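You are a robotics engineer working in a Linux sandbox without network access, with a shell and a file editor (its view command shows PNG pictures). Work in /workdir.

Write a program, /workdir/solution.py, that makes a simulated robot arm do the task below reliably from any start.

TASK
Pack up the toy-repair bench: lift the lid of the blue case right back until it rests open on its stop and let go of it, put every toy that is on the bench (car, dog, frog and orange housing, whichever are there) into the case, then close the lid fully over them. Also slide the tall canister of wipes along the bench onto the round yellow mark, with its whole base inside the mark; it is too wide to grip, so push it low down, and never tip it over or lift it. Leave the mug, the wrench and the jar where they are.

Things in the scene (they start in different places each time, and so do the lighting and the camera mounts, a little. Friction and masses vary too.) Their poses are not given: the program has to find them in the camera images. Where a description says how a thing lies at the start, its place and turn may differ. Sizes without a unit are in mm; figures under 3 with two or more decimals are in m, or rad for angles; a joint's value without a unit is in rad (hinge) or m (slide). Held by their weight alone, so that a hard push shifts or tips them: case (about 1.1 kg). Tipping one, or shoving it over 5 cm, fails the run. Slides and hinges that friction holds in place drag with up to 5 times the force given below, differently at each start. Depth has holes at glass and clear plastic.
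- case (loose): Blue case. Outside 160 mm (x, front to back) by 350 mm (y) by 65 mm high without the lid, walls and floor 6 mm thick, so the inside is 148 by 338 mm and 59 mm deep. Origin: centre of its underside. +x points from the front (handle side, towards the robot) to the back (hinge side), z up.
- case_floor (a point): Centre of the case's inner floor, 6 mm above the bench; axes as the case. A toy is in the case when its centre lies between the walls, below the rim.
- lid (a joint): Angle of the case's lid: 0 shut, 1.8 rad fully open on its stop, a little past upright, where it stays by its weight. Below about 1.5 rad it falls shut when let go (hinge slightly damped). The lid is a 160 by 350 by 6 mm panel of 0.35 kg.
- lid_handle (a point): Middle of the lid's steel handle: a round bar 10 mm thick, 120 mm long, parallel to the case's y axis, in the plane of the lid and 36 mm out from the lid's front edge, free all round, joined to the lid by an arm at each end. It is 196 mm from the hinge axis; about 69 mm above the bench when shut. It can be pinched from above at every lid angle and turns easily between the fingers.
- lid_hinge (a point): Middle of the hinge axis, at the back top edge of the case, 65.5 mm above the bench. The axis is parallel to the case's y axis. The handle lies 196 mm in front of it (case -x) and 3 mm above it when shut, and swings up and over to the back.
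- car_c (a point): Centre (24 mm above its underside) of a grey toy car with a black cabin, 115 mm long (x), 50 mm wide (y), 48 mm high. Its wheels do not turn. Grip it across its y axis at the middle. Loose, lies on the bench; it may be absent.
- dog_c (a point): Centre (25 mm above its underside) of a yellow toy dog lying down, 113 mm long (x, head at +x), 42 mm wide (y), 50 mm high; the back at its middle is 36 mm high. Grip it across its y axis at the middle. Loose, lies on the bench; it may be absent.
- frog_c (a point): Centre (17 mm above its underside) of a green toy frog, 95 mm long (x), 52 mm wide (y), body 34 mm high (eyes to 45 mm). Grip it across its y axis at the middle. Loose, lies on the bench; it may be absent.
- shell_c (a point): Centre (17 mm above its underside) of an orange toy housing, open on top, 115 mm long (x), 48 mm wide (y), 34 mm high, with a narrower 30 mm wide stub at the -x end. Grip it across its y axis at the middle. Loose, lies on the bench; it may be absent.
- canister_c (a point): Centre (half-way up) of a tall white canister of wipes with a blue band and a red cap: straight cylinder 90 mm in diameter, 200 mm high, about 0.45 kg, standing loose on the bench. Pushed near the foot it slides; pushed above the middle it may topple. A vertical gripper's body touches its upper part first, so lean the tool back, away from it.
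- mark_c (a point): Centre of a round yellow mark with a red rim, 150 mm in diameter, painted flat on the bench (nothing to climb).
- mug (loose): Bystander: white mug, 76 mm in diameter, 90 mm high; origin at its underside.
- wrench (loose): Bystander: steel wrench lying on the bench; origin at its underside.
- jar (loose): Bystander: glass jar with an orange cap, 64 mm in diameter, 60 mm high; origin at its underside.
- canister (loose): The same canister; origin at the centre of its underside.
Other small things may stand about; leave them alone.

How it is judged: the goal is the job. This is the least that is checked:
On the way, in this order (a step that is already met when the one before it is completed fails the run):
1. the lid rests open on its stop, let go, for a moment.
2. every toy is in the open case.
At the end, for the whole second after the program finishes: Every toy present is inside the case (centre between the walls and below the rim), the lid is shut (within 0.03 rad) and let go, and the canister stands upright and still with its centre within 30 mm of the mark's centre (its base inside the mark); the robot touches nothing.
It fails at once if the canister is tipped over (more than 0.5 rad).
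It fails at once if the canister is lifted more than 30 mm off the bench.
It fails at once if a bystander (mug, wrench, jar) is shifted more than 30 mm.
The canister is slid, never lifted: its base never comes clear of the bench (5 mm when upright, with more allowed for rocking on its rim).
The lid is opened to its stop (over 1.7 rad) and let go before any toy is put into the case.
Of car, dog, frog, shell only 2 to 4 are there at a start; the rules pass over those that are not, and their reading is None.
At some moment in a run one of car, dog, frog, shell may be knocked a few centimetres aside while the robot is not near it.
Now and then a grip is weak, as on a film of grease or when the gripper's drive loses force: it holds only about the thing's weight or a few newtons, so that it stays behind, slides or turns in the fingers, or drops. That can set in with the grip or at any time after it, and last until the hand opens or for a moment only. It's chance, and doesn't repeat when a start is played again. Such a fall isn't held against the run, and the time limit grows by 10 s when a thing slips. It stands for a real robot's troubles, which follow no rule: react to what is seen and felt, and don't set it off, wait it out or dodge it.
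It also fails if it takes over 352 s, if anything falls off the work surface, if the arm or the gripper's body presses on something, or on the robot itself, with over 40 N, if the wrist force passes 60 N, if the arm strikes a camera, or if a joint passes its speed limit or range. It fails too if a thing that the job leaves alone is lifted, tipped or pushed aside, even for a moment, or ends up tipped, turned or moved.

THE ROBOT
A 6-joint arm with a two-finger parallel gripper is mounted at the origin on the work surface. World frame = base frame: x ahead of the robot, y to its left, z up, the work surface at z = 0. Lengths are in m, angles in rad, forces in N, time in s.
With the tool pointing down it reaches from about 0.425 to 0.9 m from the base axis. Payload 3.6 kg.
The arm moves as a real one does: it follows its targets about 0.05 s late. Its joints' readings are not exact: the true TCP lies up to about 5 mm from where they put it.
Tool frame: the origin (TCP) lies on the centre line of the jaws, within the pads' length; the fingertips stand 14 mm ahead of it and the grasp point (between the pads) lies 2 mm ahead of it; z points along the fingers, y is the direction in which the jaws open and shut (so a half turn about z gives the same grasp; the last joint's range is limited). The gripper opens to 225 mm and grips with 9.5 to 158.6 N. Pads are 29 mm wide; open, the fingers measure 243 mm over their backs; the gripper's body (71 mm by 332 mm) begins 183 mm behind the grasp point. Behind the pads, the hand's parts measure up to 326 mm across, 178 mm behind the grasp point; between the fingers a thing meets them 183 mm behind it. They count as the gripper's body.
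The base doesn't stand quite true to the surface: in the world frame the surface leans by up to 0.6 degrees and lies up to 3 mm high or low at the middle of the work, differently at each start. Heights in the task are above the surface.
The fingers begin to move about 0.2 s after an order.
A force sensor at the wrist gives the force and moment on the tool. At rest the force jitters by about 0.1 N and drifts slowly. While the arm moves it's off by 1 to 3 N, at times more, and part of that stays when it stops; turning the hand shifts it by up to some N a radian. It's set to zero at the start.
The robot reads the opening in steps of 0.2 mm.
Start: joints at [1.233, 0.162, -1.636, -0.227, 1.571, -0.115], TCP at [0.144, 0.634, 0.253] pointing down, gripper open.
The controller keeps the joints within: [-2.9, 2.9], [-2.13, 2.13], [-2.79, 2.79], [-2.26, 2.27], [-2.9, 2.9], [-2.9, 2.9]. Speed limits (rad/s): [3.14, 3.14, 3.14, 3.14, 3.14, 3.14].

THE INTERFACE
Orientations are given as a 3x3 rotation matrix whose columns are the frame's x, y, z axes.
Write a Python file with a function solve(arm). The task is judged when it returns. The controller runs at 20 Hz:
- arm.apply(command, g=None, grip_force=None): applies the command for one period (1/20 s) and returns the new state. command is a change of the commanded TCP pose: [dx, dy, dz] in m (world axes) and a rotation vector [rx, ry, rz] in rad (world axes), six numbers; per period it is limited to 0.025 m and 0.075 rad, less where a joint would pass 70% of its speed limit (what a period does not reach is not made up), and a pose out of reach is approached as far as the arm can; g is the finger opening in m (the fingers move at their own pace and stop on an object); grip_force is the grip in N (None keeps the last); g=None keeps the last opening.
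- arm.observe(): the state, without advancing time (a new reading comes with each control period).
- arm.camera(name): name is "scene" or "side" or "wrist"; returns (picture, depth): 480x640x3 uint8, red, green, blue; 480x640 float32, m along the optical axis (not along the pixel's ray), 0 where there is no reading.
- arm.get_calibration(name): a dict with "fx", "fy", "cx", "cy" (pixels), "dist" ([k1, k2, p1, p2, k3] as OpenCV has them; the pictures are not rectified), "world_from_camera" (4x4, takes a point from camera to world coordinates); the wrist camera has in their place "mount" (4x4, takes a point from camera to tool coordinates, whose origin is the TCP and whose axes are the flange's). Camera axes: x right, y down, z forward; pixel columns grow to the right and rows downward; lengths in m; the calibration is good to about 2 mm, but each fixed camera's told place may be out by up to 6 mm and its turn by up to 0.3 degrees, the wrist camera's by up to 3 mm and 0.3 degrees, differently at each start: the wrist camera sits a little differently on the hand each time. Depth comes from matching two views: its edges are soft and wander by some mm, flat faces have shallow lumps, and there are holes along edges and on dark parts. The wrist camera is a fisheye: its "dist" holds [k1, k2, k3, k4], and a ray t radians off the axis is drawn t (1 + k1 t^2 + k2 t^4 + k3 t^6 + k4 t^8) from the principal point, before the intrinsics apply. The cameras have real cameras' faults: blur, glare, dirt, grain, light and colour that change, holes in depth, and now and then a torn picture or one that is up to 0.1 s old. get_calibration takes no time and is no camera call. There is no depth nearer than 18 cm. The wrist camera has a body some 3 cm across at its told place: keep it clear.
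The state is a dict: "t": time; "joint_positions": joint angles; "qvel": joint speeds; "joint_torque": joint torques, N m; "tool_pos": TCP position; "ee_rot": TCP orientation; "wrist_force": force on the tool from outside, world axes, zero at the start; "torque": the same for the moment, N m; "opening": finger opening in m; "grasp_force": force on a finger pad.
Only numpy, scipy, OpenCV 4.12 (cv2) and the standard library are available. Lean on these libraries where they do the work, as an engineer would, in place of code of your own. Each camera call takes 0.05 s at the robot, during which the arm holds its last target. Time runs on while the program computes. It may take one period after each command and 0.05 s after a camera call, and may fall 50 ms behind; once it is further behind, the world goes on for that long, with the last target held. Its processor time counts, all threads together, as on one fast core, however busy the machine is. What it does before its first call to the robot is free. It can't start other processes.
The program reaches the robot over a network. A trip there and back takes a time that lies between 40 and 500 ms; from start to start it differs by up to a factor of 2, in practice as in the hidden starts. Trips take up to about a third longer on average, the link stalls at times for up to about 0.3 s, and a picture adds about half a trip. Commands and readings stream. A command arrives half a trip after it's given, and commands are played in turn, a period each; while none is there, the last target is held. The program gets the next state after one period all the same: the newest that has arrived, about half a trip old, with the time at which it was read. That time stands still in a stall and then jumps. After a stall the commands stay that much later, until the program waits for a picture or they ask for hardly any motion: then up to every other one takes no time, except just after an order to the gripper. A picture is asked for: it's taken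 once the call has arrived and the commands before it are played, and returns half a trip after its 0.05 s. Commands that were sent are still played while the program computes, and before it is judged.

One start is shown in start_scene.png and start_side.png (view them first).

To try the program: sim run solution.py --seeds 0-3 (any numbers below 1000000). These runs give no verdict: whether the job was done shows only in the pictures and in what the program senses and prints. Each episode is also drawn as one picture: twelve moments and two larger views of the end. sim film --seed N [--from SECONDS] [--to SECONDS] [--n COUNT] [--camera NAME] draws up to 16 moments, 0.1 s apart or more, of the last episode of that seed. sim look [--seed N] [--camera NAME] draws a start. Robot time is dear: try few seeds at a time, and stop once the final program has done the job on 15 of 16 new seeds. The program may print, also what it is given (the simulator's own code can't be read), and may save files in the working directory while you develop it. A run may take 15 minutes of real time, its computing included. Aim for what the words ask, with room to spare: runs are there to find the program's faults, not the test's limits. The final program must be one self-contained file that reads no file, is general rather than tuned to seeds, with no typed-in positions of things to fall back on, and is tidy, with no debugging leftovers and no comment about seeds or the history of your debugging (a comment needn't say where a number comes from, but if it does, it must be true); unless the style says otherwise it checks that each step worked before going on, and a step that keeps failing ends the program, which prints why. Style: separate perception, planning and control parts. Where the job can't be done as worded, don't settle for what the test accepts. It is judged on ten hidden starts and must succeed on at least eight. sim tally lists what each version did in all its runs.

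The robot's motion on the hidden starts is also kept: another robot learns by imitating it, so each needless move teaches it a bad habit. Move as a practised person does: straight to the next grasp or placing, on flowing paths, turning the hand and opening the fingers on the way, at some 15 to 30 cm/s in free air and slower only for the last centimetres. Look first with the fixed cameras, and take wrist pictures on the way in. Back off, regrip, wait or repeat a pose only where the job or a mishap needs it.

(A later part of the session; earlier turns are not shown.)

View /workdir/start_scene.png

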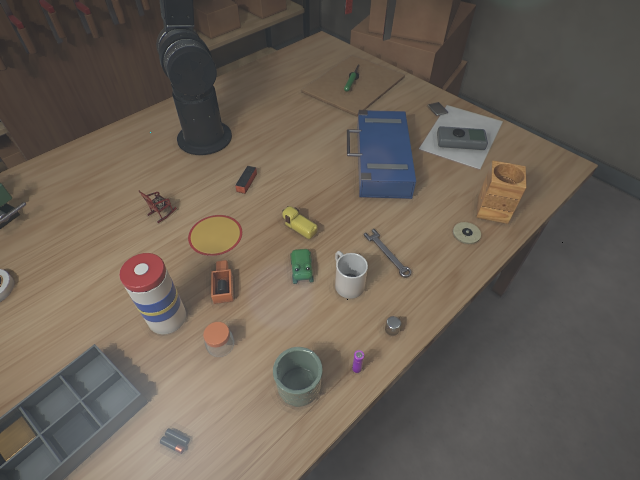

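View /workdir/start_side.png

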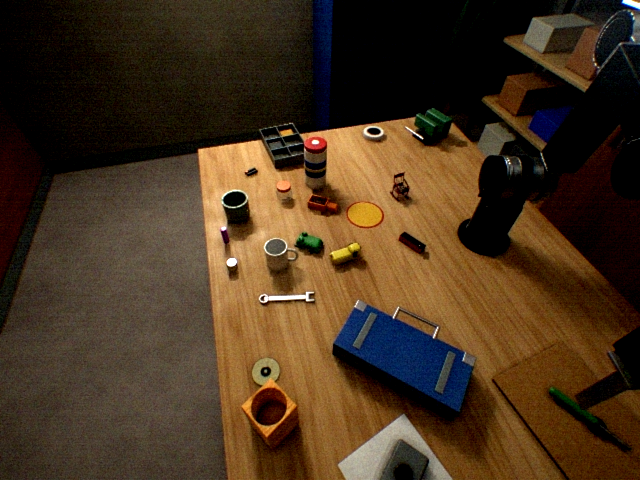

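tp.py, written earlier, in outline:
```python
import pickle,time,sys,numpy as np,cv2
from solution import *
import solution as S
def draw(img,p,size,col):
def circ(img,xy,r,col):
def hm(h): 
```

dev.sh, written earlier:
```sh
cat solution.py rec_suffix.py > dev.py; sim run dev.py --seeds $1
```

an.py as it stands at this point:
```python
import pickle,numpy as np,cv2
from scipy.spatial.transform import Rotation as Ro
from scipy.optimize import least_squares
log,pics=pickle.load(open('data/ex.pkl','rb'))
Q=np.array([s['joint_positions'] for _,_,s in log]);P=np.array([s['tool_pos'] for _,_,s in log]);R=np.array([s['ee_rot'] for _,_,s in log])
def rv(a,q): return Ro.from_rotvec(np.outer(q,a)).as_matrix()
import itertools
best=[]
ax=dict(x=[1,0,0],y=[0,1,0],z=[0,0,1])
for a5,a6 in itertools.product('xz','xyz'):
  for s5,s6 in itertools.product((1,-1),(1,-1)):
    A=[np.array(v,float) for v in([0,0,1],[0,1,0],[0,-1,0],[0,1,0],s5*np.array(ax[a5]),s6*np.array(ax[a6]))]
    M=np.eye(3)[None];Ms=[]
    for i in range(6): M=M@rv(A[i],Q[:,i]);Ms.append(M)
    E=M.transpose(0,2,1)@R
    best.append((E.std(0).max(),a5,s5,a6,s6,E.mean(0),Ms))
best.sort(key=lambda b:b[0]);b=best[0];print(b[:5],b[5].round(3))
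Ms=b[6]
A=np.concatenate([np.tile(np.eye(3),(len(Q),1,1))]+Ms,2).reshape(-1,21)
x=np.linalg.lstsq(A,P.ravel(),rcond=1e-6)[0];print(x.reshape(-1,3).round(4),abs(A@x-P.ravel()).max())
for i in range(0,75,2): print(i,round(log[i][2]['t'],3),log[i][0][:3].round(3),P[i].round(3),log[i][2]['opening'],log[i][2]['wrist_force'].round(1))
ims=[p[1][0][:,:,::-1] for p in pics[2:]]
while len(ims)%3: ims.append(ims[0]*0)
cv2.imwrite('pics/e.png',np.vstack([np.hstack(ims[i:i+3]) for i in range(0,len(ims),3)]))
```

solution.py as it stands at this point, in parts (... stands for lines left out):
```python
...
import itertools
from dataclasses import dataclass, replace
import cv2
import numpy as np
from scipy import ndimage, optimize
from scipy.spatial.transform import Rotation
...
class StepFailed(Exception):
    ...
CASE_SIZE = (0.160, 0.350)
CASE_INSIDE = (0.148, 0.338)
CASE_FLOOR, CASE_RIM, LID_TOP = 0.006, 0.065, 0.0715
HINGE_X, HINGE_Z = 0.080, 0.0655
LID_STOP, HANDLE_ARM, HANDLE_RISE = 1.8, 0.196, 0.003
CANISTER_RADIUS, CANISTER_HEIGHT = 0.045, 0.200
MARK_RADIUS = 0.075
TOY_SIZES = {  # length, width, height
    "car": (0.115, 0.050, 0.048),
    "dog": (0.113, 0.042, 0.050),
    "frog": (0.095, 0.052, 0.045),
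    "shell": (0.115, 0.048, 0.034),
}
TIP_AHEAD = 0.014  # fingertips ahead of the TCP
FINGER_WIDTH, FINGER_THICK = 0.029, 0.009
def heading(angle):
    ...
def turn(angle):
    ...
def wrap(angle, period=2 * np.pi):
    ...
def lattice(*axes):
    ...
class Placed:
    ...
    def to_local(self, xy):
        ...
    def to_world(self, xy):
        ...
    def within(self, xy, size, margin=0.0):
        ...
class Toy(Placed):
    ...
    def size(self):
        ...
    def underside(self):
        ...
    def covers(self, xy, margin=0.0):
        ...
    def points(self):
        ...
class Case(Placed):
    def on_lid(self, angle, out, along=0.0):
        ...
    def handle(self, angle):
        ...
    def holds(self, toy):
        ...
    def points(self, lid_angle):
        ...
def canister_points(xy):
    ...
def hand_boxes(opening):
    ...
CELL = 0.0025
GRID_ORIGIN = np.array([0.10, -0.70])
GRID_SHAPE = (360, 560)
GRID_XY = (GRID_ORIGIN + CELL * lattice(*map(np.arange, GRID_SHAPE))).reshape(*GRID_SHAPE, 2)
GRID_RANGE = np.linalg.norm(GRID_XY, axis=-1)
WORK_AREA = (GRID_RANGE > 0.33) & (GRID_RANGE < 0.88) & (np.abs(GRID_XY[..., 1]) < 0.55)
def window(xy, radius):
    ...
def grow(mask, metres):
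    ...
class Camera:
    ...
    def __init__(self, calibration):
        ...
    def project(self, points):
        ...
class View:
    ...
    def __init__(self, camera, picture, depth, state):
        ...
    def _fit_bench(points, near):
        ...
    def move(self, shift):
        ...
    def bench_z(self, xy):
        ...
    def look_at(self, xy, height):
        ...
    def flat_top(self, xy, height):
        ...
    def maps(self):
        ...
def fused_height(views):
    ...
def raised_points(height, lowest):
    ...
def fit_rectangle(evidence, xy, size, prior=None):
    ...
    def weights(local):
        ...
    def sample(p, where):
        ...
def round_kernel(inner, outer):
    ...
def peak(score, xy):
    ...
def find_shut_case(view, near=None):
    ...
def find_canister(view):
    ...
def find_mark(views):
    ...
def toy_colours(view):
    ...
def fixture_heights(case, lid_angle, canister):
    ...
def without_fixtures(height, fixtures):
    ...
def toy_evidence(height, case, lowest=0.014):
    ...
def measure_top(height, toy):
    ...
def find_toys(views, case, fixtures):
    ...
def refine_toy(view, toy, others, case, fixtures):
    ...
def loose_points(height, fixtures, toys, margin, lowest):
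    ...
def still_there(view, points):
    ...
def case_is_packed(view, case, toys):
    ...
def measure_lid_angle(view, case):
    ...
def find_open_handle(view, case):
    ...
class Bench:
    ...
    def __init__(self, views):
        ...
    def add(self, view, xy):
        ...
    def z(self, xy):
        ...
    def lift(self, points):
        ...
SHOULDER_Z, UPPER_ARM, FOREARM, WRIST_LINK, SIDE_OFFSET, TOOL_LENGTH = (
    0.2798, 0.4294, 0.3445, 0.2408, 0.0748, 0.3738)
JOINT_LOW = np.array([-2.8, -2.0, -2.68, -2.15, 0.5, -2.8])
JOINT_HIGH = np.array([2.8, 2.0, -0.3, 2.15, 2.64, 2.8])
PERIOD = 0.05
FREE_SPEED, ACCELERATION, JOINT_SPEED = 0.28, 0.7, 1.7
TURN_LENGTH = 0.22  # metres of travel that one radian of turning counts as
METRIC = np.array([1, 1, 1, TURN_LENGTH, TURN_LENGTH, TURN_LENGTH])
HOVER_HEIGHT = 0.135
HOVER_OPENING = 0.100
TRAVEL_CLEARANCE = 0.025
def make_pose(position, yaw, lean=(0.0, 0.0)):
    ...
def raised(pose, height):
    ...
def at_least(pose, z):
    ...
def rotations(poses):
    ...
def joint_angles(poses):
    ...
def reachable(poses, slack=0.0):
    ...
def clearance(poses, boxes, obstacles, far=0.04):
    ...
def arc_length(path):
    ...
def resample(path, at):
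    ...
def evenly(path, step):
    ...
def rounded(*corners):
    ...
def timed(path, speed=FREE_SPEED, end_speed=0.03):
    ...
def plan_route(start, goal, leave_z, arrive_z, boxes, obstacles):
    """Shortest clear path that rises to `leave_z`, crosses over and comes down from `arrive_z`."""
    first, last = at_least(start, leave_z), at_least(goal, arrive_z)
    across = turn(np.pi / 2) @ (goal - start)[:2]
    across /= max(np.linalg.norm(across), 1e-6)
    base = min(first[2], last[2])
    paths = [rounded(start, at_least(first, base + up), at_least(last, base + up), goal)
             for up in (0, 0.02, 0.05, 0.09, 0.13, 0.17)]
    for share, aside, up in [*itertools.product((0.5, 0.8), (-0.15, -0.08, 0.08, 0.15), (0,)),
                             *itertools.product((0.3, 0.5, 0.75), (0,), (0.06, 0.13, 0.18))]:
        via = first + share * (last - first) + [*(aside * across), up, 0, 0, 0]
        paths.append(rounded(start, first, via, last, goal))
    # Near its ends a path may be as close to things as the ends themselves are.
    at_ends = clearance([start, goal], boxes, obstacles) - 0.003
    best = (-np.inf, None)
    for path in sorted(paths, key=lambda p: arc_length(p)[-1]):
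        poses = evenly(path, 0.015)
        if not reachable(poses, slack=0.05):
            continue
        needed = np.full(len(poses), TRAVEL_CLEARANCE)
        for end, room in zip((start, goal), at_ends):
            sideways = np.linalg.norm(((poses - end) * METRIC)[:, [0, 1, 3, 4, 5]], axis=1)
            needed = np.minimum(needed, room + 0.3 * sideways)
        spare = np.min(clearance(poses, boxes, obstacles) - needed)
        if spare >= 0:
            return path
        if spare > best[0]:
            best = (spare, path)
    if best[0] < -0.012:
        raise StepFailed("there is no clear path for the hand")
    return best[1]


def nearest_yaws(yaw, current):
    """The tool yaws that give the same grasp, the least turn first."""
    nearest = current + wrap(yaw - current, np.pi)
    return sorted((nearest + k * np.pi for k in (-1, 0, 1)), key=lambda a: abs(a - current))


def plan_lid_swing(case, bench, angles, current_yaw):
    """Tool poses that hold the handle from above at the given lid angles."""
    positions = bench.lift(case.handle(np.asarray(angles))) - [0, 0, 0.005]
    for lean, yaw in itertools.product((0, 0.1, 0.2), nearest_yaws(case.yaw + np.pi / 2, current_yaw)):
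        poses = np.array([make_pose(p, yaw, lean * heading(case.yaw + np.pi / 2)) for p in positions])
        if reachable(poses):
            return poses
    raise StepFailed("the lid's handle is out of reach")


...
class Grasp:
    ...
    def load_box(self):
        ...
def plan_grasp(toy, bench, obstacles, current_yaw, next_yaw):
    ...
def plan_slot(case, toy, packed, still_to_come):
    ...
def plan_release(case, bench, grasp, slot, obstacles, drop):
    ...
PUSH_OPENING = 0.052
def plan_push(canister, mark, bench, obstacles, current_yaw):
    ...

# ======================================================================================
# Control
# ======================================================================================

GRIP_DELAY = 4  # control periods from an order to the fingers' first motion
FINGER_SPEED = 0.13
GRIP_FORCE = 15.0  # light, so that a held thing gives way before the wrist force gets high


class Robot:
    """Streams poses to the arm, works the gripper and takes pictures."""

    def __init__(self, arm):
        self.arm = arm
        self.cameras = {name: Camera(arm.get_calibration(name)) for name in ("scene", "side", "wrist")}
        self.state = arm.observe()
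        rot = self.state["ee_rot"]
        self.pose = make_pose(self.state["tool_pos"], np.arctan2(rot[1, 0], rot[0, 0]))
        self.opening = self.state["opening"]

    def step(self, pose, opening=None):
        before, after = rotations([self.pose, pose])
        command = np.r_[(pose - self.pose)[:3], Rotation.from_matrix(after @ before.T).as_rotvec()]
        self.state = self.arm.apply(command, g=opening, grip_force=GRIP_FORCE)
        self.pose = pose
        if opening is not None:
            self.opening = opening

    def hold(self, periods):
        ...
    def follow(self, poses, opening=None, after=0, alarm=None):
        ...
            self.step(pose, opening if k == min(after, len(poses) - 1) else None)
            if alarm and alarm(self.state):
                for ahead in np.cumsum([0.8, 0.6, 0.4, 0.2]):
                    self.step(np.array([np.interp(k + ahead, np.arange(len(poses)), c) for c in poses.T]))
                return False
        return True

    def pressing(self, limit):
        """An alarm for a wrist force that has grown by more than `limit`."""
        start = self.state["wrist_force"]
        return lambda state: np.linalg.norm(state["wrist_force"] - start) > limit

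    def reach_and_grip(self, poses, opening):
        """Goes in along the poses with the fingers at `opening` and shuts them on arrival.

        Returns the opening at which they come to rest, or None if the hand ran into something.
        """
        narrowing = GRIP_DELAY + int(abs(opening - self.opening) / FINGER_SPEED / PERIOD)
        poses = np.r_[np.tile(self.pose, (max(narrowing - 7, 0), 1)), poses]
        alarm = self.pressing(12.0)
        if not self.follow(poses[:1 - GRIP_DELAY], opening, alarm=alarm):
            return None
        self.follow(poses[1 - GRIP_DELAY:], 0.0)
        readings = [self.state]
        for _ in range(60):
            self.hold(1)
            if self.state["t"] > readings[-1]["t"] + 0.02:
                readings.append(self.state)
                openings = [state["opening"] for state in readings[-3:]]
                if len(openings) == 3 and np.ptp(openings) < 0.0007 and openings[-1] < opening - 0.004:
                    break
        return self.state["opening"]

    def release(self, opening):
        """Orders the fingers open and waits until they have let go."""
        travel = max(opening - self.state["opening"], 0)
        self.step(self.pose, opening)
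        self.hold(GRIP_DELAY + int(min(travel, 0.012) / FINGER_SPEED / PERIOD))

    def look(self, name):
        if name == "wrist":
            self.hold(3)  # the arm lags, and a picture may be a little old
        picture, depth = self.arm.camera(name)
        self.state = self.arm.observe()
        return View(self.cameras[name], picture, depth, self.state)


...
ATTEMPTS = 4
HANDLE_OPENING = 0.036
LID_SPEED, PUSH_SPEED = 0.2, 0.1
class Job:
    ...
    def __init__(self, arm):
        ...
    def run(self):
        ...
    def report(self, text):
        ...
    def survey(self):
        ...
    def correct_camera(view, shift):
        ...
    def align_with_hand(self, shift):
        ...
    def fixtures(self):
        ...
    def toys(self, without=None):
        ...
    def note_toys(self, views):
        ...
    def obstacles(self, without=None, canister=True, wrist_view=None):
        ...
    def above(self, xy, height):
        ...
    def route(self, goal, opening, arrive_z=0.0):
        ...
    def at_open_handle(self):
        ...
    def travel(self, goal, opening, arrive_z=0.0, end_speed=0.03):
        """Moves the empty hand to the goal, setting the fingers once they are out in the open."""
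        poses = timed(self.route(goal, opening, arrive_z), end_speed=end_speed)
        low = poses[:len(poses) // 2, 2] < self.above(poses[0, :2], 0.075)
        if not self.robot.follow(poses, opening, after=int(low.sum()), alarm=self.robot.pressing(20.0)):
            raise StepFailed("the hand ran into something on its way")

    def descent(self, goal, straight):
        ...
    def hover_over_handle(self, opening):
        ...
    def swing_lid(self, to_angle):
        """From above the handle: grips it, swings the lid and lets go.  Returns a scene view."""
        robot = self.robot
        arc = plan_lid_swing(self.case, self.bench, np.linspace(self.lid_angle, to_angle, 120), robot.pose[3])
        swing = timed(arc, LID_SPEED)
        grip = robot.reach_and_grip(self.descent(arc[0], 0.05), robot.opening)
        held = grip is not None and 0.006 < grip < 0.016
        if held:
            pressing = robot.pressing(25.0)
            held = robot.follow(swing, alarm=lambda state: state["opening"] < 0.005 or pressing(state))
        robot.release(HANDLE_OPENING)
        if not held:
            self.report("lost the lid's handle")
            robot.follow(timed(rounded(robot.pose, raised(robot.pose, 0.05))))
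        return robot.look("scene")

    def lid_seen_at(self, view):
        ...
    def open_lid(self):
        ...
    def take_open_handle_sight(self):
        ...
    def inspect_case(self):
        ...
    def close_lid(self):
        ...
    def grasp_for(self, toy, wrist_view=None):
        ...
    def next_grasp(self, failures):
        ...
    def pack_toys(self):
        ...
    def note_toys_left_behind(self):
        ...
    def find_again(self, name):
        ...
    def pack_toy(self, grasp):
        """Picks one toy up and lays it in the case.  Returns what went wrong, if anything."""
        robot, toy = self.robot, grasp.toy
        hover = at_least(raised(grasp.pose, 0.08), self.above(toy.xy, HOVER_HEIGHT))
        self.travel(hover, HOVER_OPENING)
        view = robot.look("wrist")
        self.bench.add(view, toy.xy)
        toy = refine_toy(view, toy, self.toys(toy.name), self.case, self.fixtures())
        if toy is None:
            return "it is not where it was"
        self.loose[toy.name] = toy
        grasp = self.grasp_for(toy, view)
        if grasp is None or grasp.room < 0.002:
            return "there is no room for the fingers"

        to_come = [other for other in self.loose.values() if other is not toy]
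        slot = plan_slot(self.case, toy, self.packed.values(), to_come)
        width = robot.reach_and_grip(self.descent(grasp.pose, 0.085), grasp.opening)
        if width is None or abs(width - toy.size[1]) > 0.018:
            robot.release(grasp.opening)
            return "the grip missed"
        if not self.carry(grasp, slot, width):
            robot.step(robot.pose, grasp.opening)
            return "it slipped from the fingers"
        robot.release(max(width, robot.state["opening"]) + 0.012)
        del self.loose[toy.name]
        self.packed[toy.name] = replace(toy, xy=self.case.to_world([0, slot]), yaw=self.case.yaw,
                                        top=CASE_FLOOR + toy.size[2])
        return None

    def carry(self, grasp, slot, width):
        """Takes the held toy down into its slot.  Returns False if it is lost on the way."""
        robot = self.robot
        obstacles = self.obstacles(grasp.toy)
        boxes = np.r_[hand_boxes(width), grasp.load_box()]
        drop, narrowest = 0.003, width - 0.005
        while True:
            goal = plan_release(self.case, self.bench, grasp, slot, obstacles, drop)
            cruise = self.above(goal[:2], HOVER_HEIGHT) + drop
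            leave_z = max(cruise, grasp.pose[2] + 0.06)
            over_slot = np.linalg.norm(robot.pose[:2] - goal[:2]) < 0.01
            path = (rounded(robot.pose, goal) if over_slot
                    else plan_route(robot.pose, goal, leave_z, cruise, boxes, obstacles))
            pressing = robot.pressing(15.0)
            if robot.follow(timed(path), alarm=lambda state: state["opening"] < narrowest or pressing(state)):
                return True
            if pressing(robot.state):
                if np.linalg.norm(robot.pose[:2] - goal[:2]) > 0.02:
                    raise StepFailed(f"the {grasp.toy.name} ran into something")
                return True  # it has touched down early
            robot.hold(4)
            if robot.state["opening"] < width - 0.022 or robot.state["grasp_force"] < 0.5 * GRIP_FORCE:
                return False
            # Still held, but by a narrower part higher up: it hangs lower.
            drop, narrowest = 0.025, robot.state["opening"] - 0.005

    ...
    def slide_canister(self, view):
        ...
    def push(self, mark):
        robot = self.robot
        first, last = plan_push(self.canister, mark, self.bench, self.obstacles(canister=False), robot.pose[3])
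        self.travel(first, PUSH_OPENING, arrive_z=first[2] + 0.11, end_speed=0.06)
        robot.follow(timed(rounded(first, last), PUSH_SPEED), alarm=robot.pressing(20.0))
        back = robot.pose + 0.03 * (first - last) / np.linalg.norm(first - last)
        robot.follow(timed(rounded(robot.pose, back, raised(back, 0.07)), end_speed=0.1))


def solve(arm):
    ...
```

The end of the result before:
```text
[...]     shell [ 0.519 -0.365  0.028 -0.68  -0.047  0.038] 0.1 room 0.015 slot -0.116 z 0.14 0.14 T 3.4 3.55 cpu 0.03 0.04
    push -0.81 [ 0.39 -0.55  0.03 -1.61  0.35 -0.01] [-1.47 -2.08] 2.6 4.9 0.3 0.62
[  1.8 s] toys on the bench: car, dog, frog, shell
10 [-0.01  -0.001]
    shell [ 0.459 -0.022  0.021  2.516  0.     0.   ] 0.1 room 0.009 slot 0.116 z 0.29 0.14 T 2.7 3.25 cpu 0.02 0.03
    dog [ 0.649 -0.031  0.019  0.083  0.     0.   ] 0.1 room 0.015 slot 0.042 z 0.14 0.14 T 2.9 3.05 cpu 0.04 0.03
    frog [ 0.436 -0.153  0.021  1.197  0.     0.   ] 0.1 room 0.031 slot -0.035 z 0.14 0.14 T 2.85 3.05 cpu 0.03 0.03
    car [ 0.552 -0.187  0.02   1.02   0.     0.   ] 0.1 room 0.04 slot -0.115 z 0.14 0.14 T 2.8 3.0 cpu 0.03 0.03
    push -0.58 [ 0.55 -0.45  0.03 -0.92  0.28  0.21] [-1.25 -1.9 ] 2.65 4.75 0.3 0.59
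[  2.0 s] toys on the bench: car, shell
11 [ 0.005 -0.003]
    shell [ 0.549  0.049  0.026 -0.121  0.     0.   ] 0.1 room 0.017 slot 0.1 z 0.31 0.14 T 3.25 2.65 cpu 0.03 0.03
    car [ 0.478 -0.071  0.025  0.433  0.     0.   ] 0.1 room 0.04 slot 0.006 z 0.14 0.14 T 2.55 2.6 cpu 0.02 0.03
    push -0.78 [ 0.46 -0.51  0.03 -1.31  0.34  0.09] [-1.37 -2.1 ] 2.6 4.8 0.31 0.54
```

```bash
cd /workdir; time bash dev.sh 2
```

```text
seed 2: ran (60.77 s, 1.15 s of it while the program computed)
  peaks (forces smoothed over 0.04 s; joint_speed as a share of its limit): {'wrist_N': 21.62, 'joint_speed': 0.41}
  printed:
    [  0.8 s] toys on the bench: car, dog, frog, shell
    [  9.2 s] lid at 1.85 rad
    [ 17.8 s] shell is in the case
    [ 26.1 s] car is in the case
    [ 35.1 s] dog is in the case
    [ 43.8 s] frog is in the case
    [ 52.5 s] lid at 0.013 rad
    [ 52.5 s] canister 59 mm from the mark's centre
    [ 59.3 s] canister 5 mm from the mark's centre
    [ 59.3 s] the job is done
    cpu pauses [0.5, 0.09, 0.08, 0.11, 0.13, 0.1, 0.3, 0.49]
    rec 1.1761
seed 2 drawn, picture: /workdir/pics/film_14_2.png
1 run

real	1m27.647s
user	0m0.042s
sys	0m0.020s
```

View /workdir/pics/film_14_2.png

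```bash
cd /workdir; cat > plot.py <<'E'
import pickle,sys,numpy as np,cv2
log,pics,cal=pickle.load(open(f'data/r{sys.argv[1]}.pkl','rb'))
t=np.array([l[2]['t'] for l in log]);W=1900;img=np.full((1000,W,3),255,np.uint8)
t0,t1=(float(sys.argv[2]),float(sys.argv[3])) if len(sys.argv)>2 else (0,t[-1])
X=(t-t0)/(t1-t0)*W
def pl(row,y,lo,hi,col,name=''):
    Y=row*200+195-(np.array(y)-lo)/(hi-lo)*190
    cv2.polylines(img,[np.c_[X,Y].astype(np.int32)],False,col,1);cv2.putText(img,name,(5,row*200+15),0,.5,(0,0,0));cv2.line(img,(0,row*200),(W,row*200),(0,0,0))
for s in range(int(t0),int(t1)+1,2 if t1-t0>20 else 1): x=int((s-t0)/(t1-t0)*W);cv2.line(img,(x,0),(x,1000),(225,)*3);cv2.putText(img,str(s),(x,995),0,.4,(0,0,0))
S=lambda k:np.array([l[2][k] for l in log])
pl(0,S('tool_pos')[:,2],0,.35,(0,0,0),'z 0...35')
pl(1,[np.linalg.norm(l[0][:3])*20 for l in log],0,.4,(0,0,0),'speed 0...4');pl(1,[np.linalg.norm(l[0][3:])*20 for l in log],0,1.6,(0,0,255))
for i,c in enumerate([(0,0,255),(0,160,0),(255,0,0)]): pl(2,S('wrist_force')[:,i],-25,25,c,'F +-25')
pl(3,S('opening'),0,.11,(0,0,0),'open 0...11');pl(4,S('grasp_force'),0,30,(0,0,0),'grip 0..30')
for p in pics: x=int((p[2]['t']-t0)/(t1-t0)*W);cv2.line(img,(x,0),(x,200),(0,160,255))
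cv2.imwrite('pics/p.png',img)
E
python3 plot.py 1.1761
cat > wv.py <<'E'
import pickle,sys
from tp import *
log,pics,cal=pickle.load(open(f'data/r{sys.argv[1]}.pkl','rb'))
cams={n:Camera(c) for n,c in cal.items()};o=[]
for n,p,s,k in pics[2:]:
    v=View(cams[n],*p,s);print(n,s['t'],s['tool_pos'].round(4),v.plane.round(4),v.bench_z(s['tool_pos']).round(4))
    o.append(np.vstack([cv2.resize(p[0][:,:,::-1],(480,360))[:300],cv2.resize(hm(v.maps()[0])[::-1,::-1][40:320,60:508],(480,300),interpolation=0)]))
while len(o)%4:o.append(o[0]*0)
cv2.imwrite('pics/e.png',np.vstack([np.hstack(o[i:i+4]) for i in range(0,len(o),4)]))
E
python3 wv.py 1.1761
```

View /workdir/pics/p.png

View /workdir/pics/e.png

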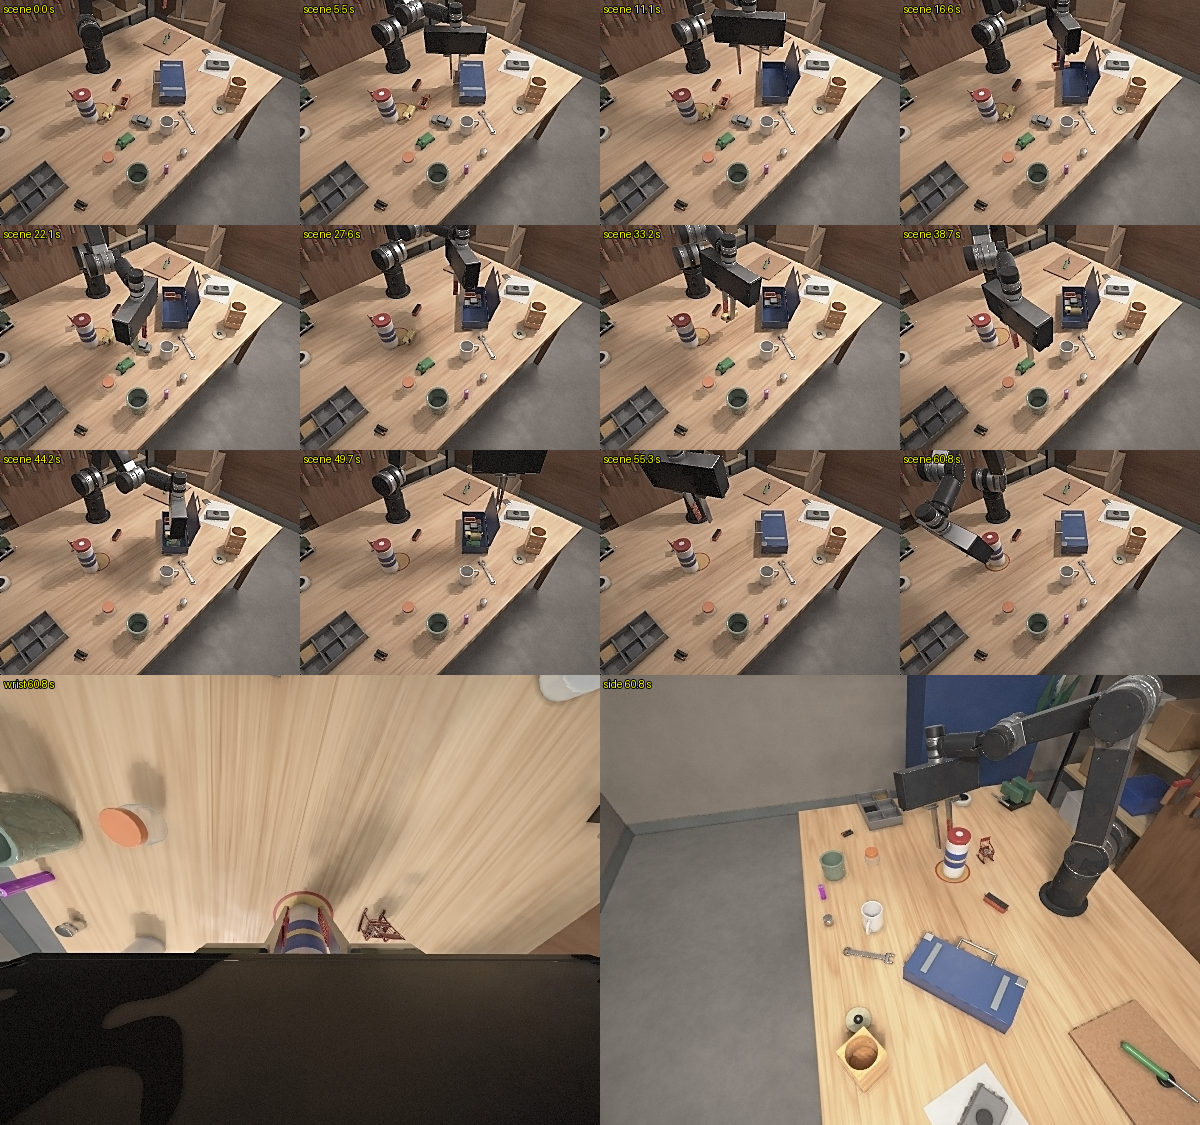

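```text
wrist 4.4833 [0.4358 0.1651 0.1415] [ 0.0047  0.0098 -0.005 ] -0.0013
scene 9.1667 [0.6126 0.3345 0.2539] [ 0.0015  0.0123 -0.0036] 0.0014
wrist 12.3667 [ 0.4384 -0.0887  0.1327] [ 0.0072  0.008  -0.0049] -0.0025
wrist 21.1 [ 0.6261 -0.1107  0.1332] [ 0.0044  0.0066 -0.0041] -0.0021
wrist 29.7083 [ 0.4512 -0.208   0.1314] [ 0.0075  0.0064 -0.0054] -0.0034
wrist 38.625 [ 0.664  -0.2546  0.1321] [ 0.0061  0.0064 -0.0054] -0.0029
scene 44.3833 [0.6054 0.1662 0.034 ] [ 0.0017  0.0124 -0.0037] -0.0007
wrist 47.8167 [0.6146 0.3367 0.313 ] [ 0.0022  0.0103 -0.0039] 0.0009
scene 52.5083 [0.4465 0.1692 0.0646] [ 0.0019  0.0125 -0.0038] -0.0008
side 59.3 [ 0.3997 -0.3281  0.0943] [ 0.0065  0.0089 -0.0086] -0.0089
```

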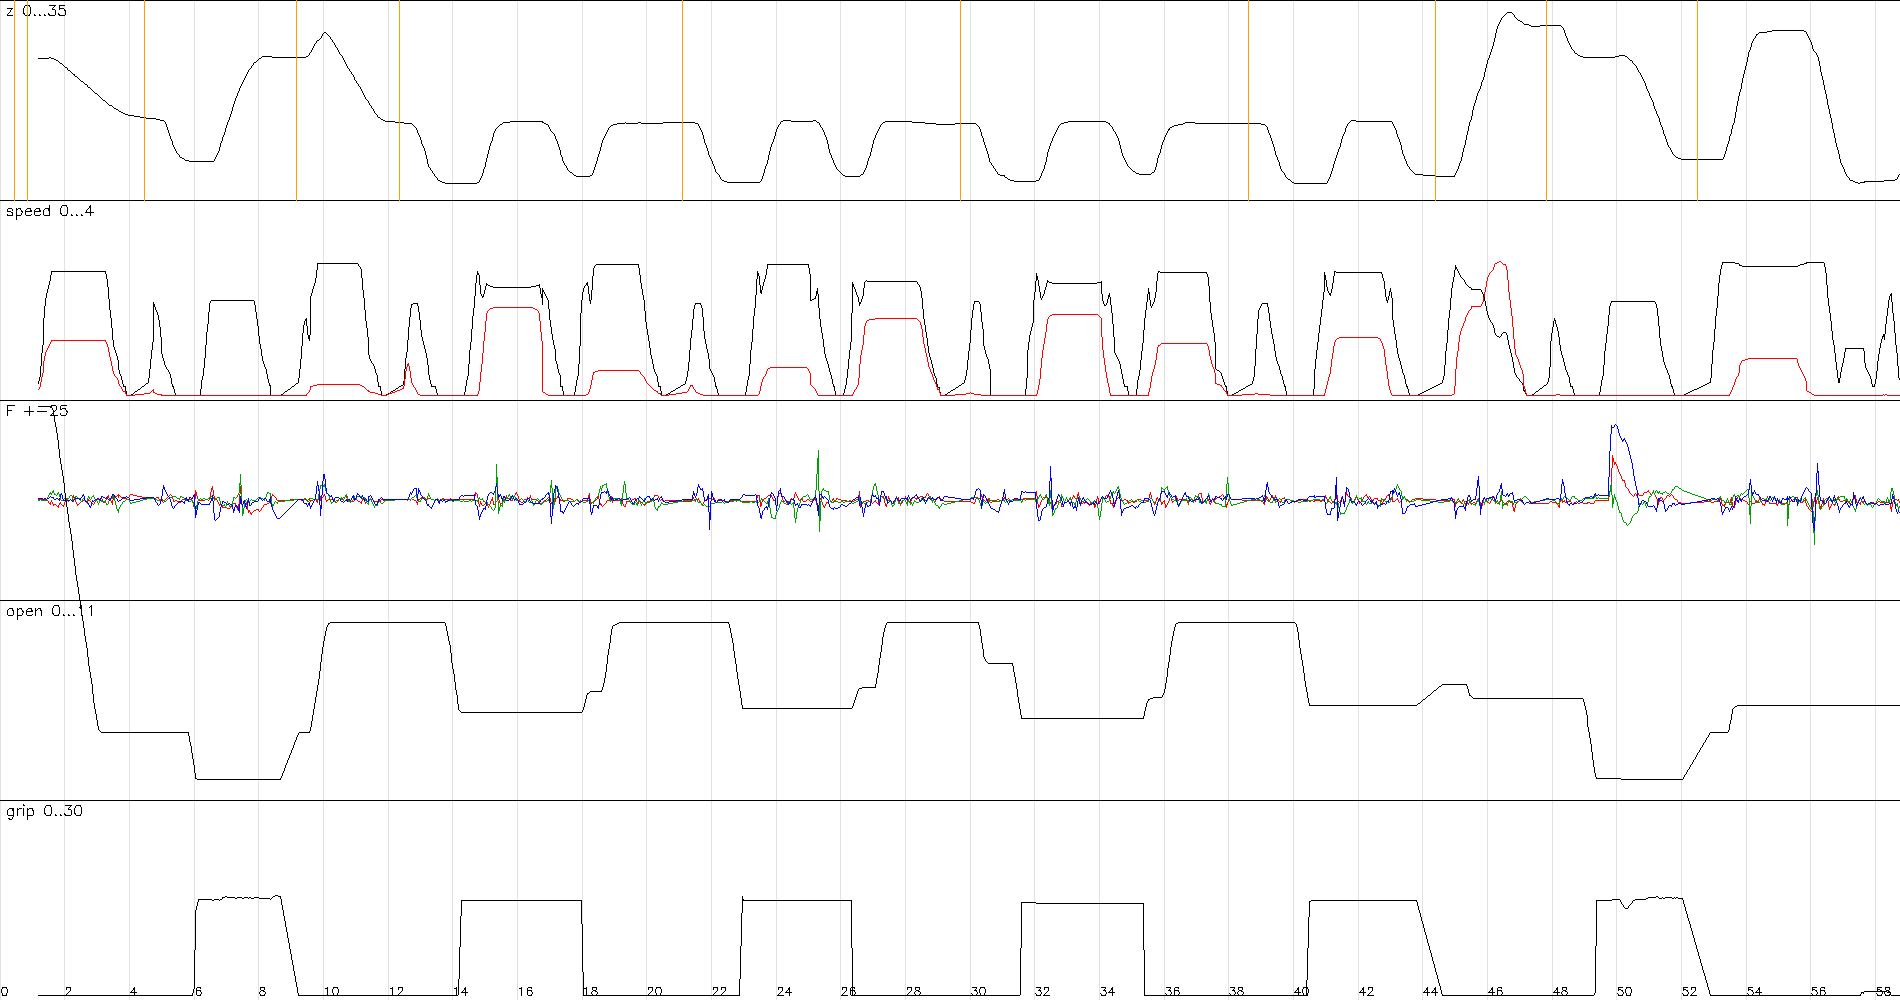

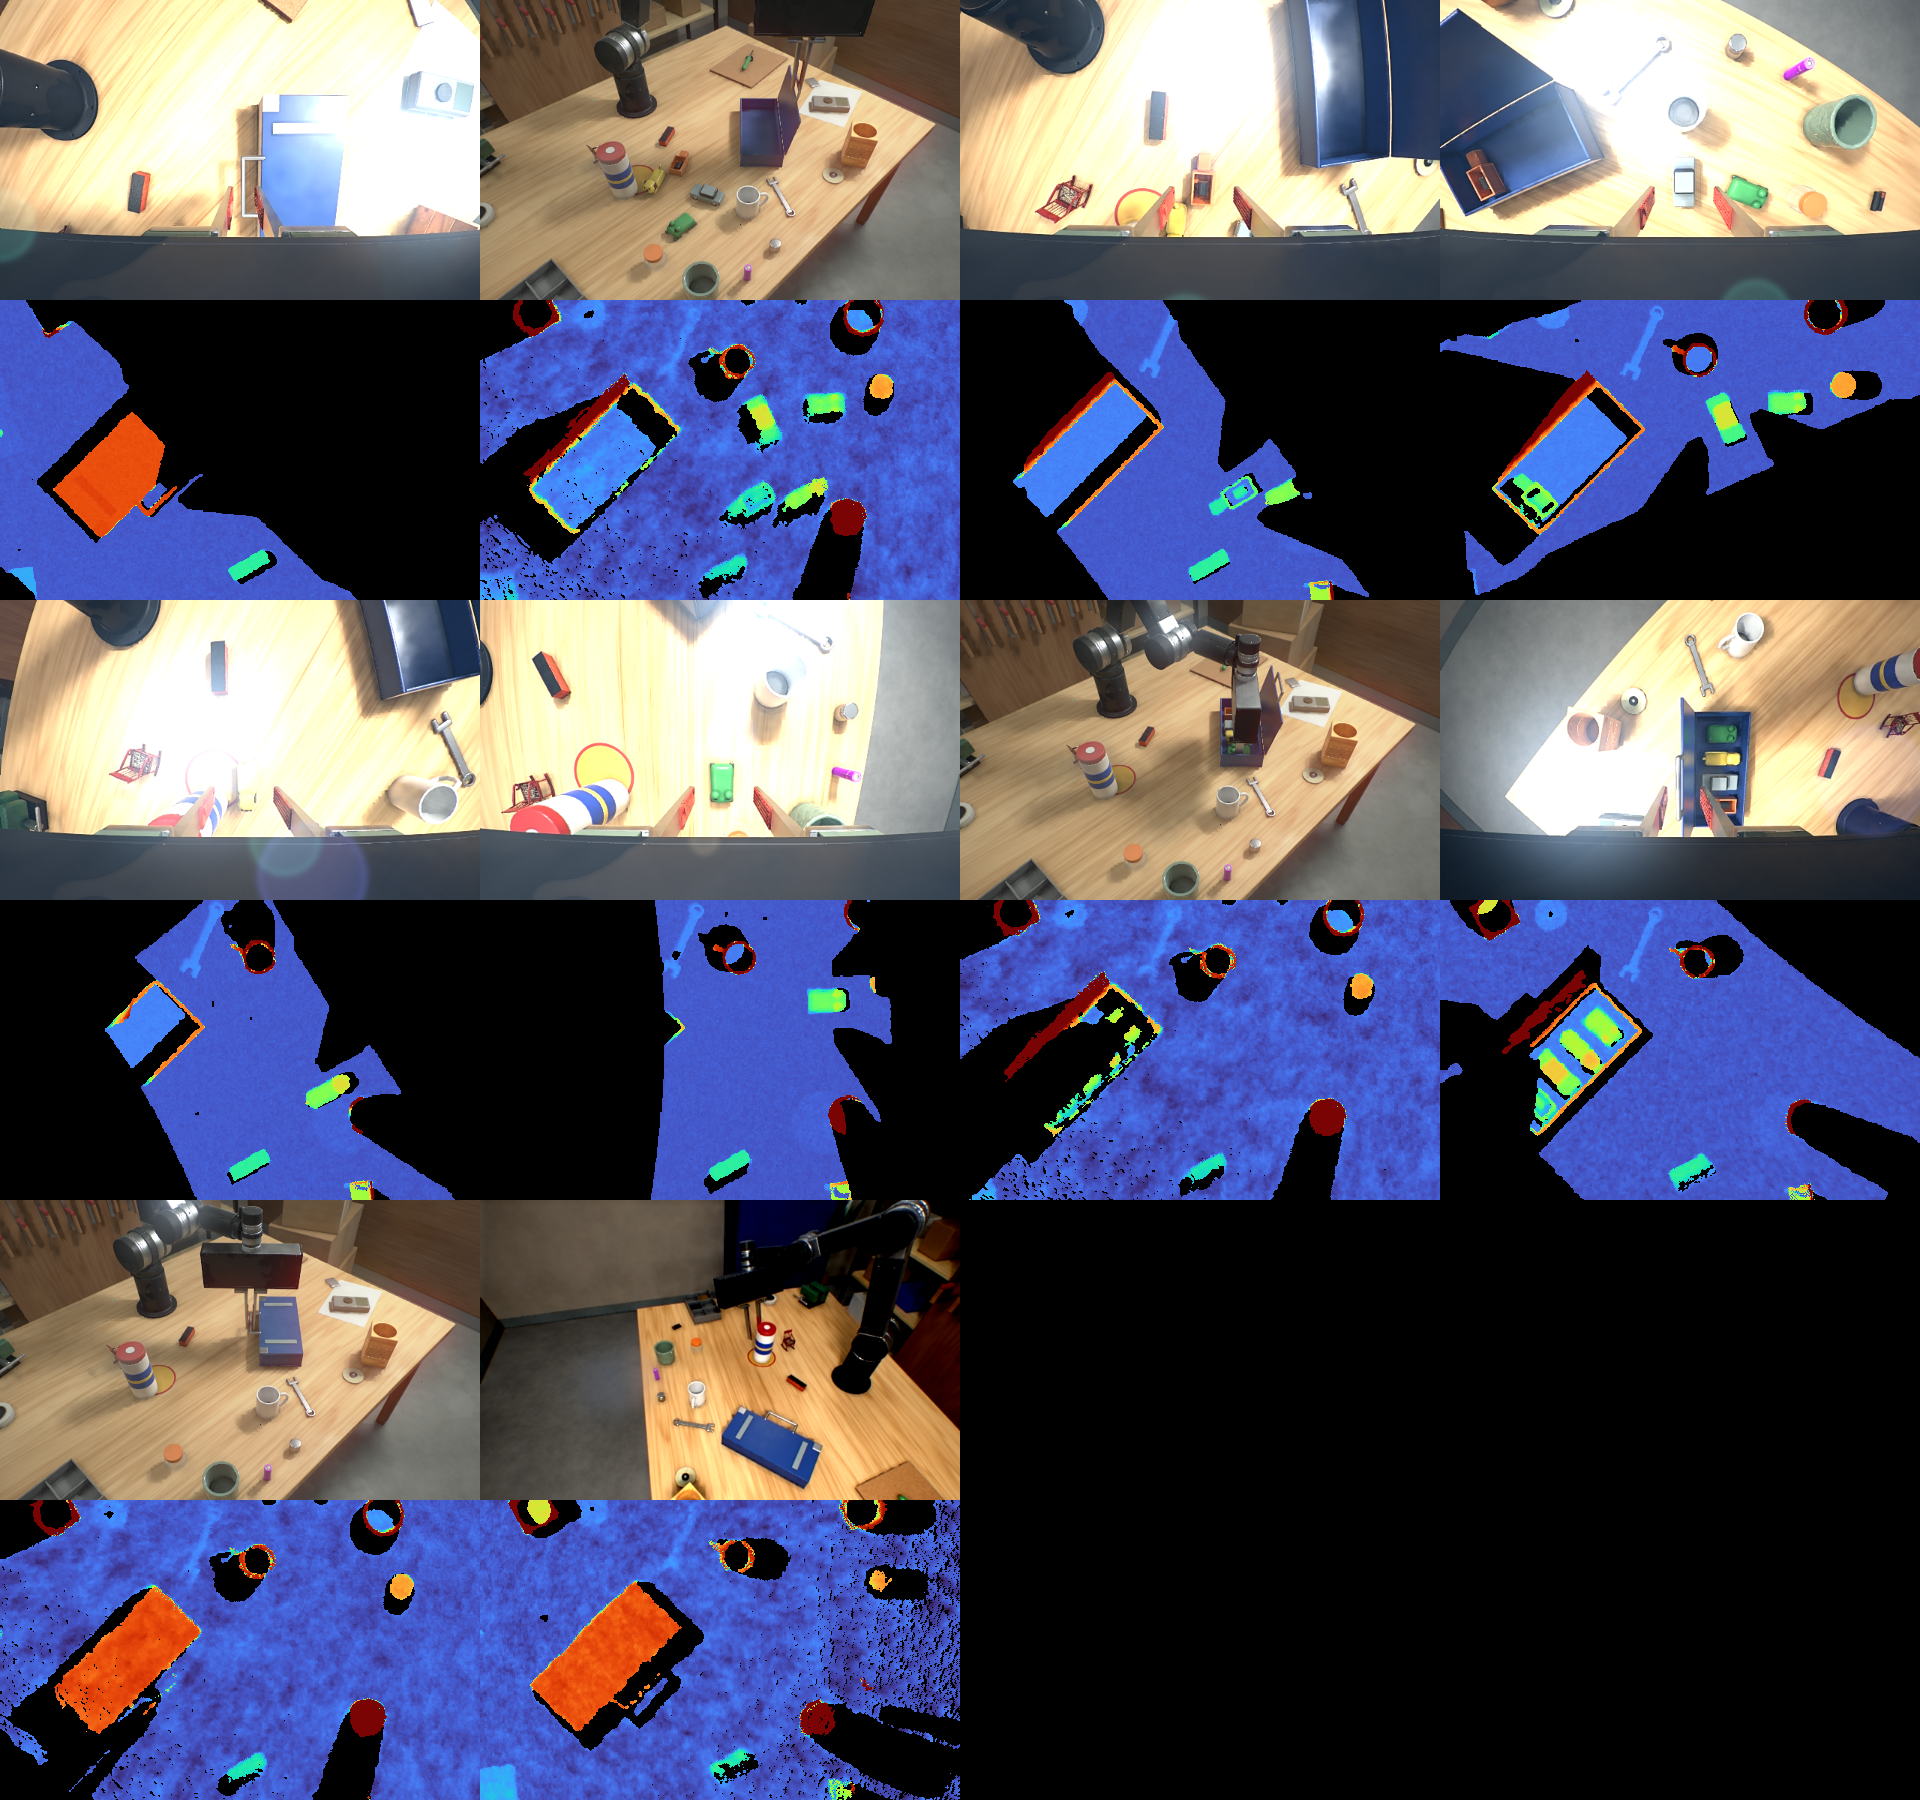

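```bash
cd /workdir; cat > edit2.py <<'E'
s=open('solution.py').read()
def rep(a,b):
    global s
    assert s.count(a)==1,(s.count(a),a)
    s=s.replace(a,b)
a=s.index('    base = min(first[2]');b=s.index('def nearest_yaws')
s=s[:a]+'''    base = min(first[2], last[2])
    routes = [(first, last)]
    for up in (0.02, 0.05, 0.09, 0.13, 0.17):
        high_first, high_last = at_least(first, base + up), at_least(last, base + up)
        routes += [(high_first, last), (first, high_last), (high_first, high_last)]
    for share, (aside, up) in itertools.product(
            (0.3, 0.55, 0.8), ((-0.15, 0), (-0.08, 0), (0.08, 0), (0.15, 0), (0, 0.06), (0, 0.13), (0, 0.18))):
        routes.append((first, first + share * (last - first) + [*(aside * across), up, 0, 0, 0], last))
    paths = sorted((rounded(start, *route, goal) for route in routes), key=lambda p: arc_length(p)[-1])
    at_ends = clearance([start, goal], boxes, obstacles) - 0.003

    def spare_room(poses):
        """Near its ends a path may be as close to things as the ends themselves are."""
        needed = np.full(len(poses), TRAVEL_CLEARANCE)
        for end, room in zip((start, goal), at_ends):
            sideways = np.linalg.norm(((poses - end) * METRIC)[:, [0, 1, 3, 4, 5]], axis=1)
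            needed = np.minimum(needed, room + 0.3 * sideways)
        return np.min(clearance(poses, boxes, obstacles) - needed)

    for allowance in (0.0, 0.012):
        for path in paths:
            poses = evenly(path, 0.015)
            if all(spare_room(poses[k::4]) >= -allowance for k in (2, 0, 1, 3) if k < len(poses)):
                if reachable(poses, slack=0.05):
                    return path
    raise StepFailed("there is no clear path for the hand")


'''+s[b:]
rep('''    for lean, yaw in itertools.product((0, 0.1, 0.2), nearest_yaws(case.yaw + np.pi / 2, current_yaw)):''',
'''    # Of two equal turns, take the one towards the middle of the last joint's range.
    yaws = nearest_yaws(case.yaw + np.pi / 2, 0.9 * current_yaw + 0.1 * np.arctan2(*case.xy[::-1]))
    for lean, yaw in itertools.product((0, 0.1, 0.2), yaws):''')
rep('''GRIP_FORCE = 15.0  # light, so that a held thing gives way before the wrist force gets high

''','''# Light grips, so that a held thing gives way before the wrist force gets high.
TOY_GRIP, HANDLE_GRIP = 15.0, 11.0


class ForceAlarm:
    """Goes off, and stays so, when the wrist force has grown by `limit` in three readings running."""

    def __init__(self, state, limit):
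        self.start, self.time, self.limit, self.count = state["wrist_force"], state["t"], limit, 0

    @property
    def rung(self):
        return self.count >= 3

    def __call__(self, state):
        if state["t"] > self.time and not self.rung:
            high = np.linalg.norm(state["wrist_force"] - self.start) > self.limit
            self.time, self.count = state["t"], self.count + 1 if high else 0
        return self.rung

''')
rep('grip_force=GRIP_FORCE)','grip_force=self.grip_force)')
rep('''        self.opening = self.state["opening"]
''','''        self.opening, self.grip_force = self.state["opening"], TOY_GRIP
''')
a=s.index('    def pressing(');b=s.index('    def reach_and_grip')
s=s[:a]+'''    def force_alarm(self, limit):
        return ForceAlarm(self.state, limit)

'''+s[b:]
rep('def reach_and_grip(self, poses, opening):','def reach_and_grip(self, poses, opening, force):')
rep('''        alarm = self.pressing(12.0)
        if not self.follow(poses[:1 - GRIP_DELAY], opening, alarm=alarm):''','''        self.grip_force = force
        if not self.follow(poses[:1 - GRIP_DELAY], opening, alarm=self.force_alarm(10.0)):''')
a=s.index('    def release(');b=s.index('    def look(self, name)')
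s=s[:a]+'''    def release(self, opening):
        """Orders the fingers open and waits until they let go.  Returns the least opening read."""
        least = self.state["opening"]
        for _ in range(GRIP_DELAY + 2):
            self.step(self.pose, opening)
            least = min(least, self.state["opening"])
        return least

'''+s[b:]
rep('self.robot.pressing(20.0)','self.robot.force_alarm(15.0)')
rep('0.05), robot.opening)','0.05), robot.opening, HANDLE_GRIP)')
rep('robot.pressing(25.0)','robot.force_alarm(32.0)')
rep('0.085), grasp.opening)','0.085), grasp.opening, TOY_GRIP)')
rep('''        robot.release(max(width, robot.state["opening"]) + 0.012)
''','''        if robot.release(max(width, robot.state["opening"]) + 0.012) < width - 0.022:
            return "it slipped out over its place"
''')
rep('robot.pressing(15.0)','robot.force_alarm(12.0)')
rep('if pressing(robot.state):','if pressing.rung:')
rep('0.5 * GRIP_FORCE','0.5 * TOY_GRIP')
rep('robot.pressing(20.0)','robot.force_alarm(20.0)')
open('solution.py','w').write(s)
E
python3 edit2.py; OMP_NUM_THREADS=1 python3 tplan.py | grep push; bash dev.sh 20-27
```

```text
    push -0.82 [ 0.6  -0.5   0.03 -0.92  0.28  0.21] [-0.87 -1.97] 2.6 4.25 0.26 0.61
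    push -0.63 [ 0.49 -0.41  0.03 -1.01  0.3   0.19] [-1.54 -2.04] 2.55 3.6 0.27 0.3
    push -0.53 [ 0.6  -0.49  0.03 -0.92  0.28  0.21] [-0.89 -2.03] 2.6 3.9 0.25 0.57
    push -0.79 [ 0.52 -0.34  0.03 -0.55  0.18  0.3 ] [-1.56 -1.93] 2.6 3.0 0.14 0.24
    push -0.8 [ 0.43 -0.37  0.02 -1.05  0.3   0.17] [-1.78 -1.94] 2.65 3.75 0.28 0.23
    push -0.73 [ 0.53 -0.52  0.03 -1.11  0.31  0.16] [-1.1  -1.91] 2.6 4.2 0.28 0.25
    push -0.76 [ 0.31 -0.46  0.03 -1.92  0.33 -0.12] [-1.97 -2.32] 2.6 4.45 0.29 0.23
    push -0.71 [ 0.51 -0.51  0.03 -1.12  0.31  0.15] [-1.17 -2.01] 2.6 4.25 0.29 0.29
    push -0.58 [ 0.31 -0.38  0.03 -2.12  0.3  -0.18] [-2.23 -2.39] 2.6 4.3 0.28 0.3
    push -0.81 [ 0.39 -0.55  0.03 -1.61  0.35 -0.01] [-1.47 -2.08] 2.6 4.5 0.28 0.32
    push -0.58 [ 0.55 -0.45  0.03 -0.92  0.28  0.21] [-1.25 -1.9 ] 2.65 4.35 0.28 0.36
    push -0.78 [ 0.46 -0.51  0.03 -1.31  0.34  0.09] [-1.37 -2.1 ] 2.6 4.4 0.29 0.31
seed 20: ran (38.07 s, 0.47 s of it while the program computed)
  peaks (forces smoothed over 0.04 s; joint_speed as a share of its limit): {'wrist_N': 29.83, 'joint_speed': 0.4}
  printed:
    [  0.6 s] toys on the bench: car, dog, frog, shell
    [  8.4 s] lid at 1.86 rad
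    [ 16.4 s] shell is in the case
    [ 26.0 s] frog is in the case
    [ 35.8 s] car is in the case
    [ 36.4 s] stopped: the hand ran into something on its way
    cpu pauses [0.56, 0.09, 0.07, 0.08, 0.1, 0.07]
    rec 1.1650
seed 21: ran (34.71 s, 0.5 s of it while the program computed)
  peaks (forces smoothed over 0.04 s; joint_speed as a share of its limit): {'wrist_N': 26.42, 'joint_speed': 0.33}
  printed:
    [  0.6 s] toys on the bench: car, dog, frog, shell
    [  8.3 s] lid at 1.88 rad
    [ 16.5 s] shell is in the case
    [ 24.4 s] frog is in the case
    [ 32.6 s] car is in the case
    [ 33.2 s] stopped: the hand ran into something on its way
    cpu pauses [0.53, 0.08, 0.11, 0.09, 0.1]
    rec 1.1678
seed 22: ran (64.34 s, 0.92 s of it while the program computed)
  peaks (forces smoothed over 0.04 s; joint_speed as a share of its limit): {'wrist_N': 23.58, 'joint_speed': 0.41}
  printed:
    [  0.7 s] toys on the bench: car, dog, frog, shell
    [  8.9 s] lid at 1.87 rad
    [ 17.8 s] shell is in the case
    [ 26.5 s] car is in the case
    [ 35.5 s] frog is in the case
    [ 45.3 s] dog is in the case
    [ 53.9 s] lid at 0.021 rad
    [ 53.9 s] canister 245 mm from the mark's centre
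    [ 62.9 s] canister 3 mm from the mark's centre
    [ 62.9 s] the job is done
    cpu pauses [0.54, 0.08, 0.06, 0.1, 0.07, 0.07, 0.08, 0.24, 0.27]
    rec 1.1745
seed 23: ran (19.57 s, 0.7 s of it while the program computed)
  peaks (forces smoothed over 0.04 s; joint_speed as a share of its limit): {'wrist_N': 29.01, 'joint_speed': 0.44}
  printed:
    [  0.7 s] toys on the bench: car, shell
    [  9.1 s] lid at 1.90 rad
    [ 17.4 s] shell is in the case
    [ 17.9 s] stopped: the hand ran into something on its way
    cpu pauses [0.41, 0.07, 0.08, 0.1]
    rec 1.1616
seed 24: ran (19.22 s, 0.37 s of it while the program computed)
  peaks (forces smoothed over 0.04 s; joint_speed as a share of its limit): {'wrist_N': 31.54, 'joint_speed': 0.36}
  printed:
    [  0.8 s] toys on the bench: dog, shell
    [  9.0 s] lid at 1.89 rad
    [ 17.1 s] shell is in the case
    [ 17.6 s] stopped: the hand ran into something on its way
    cpu pauses [0.34, 0.09, 0.1]
    rec 1.1667
seed 25: ran (19.77 s, 0.42 s of it while the program computed)
  peaks (forces smoothed over 0.04 s; joint_speed as a share of its limit): {'wrist_N': 28.19, 'joint_speed': 0.32}
  printed:
    [  0.7 s] toys on the bench: car, dog, frog, shell
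    [  9.2 s] lid at 1.89 rad
    [ 17.7 s] car is in the case
    [ 18.2 s] stopped: the hand ran into something on its way
    cpu pauses [0.47, 0.11, 0.07]
    rec 1.1728
seed 26: ran (61.18 s, 1.02 s of it while the program computed)
  peaks (forces smoothed over 0.04 s; joint_speed as a share of its limit): {'wrist_N': 30.27, 'joint_speed': 0.52}
  printed:
    [  0.6 s] toys on the bench: car, dog, frog, shell
    [  8.4 s] lid at 1.88 rad
    [ 16.8 s] shell is in the case
    [ 23.7 s] frog is in the case
    [ 31.9 s] dog is in the case
    [ 40.0 s] car is in the case
    [ 48.0 s] lid at 0.008 rad
    [ 48.0 s] canister 223 mm from the mark's centre
    [ 54.7 s] canister 146 mm from the mark's centre
    [ 59.8 s] canister 5 mm from the mark's centre
    [ 59.8 s] the job is done
    cpu pauses [0.48, 0.11, 0.06, 0.1, 0.11, 0.11, 0.25, 0.33, 0.09]
    rec 1.1705
seed 27: ran (26.77 s, 0.27 s of it while the program computed)
  peaks (forces smoothed over 0.04 s; joint_speed as a share of its limit): {'wrist_N': 31.78, 'joint_speed': 0.33}
  printed:
    [  0.5 s] toys on the bench: car, dog, frog
    [  8.2 s] lid at 1.91 rad
    [ 16.4 s] dog is in the case
    [ 24.7 s] car is in the case
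    [ 25.2 s] stopped: the hand ran into something on its way
    cpu pauses [0.43, 0.06, 0.06, 0.08]
    rec 1.1713
seed 20 drawn, picture: /workdir/pics/film_22_20.png
seed 21 drawn, picture: /workdir/pics/film_22_21.png
seed 22 drawn, picture: /workdir/pics/film_22_22.png
seed 23 drawn, picture: /workdir/pics/film_22_23.png
seed 24 drawn, picture: /workdir/pics/film_22_24.png
seed 25 drawn, picture: /workdir/pics/film_22_25.png
seed 26 drawn, picture: /workdir/pics/film_22_26.png
seed 27 drawn, picture: /workdir/pics/film_22_27.png
8 run
```

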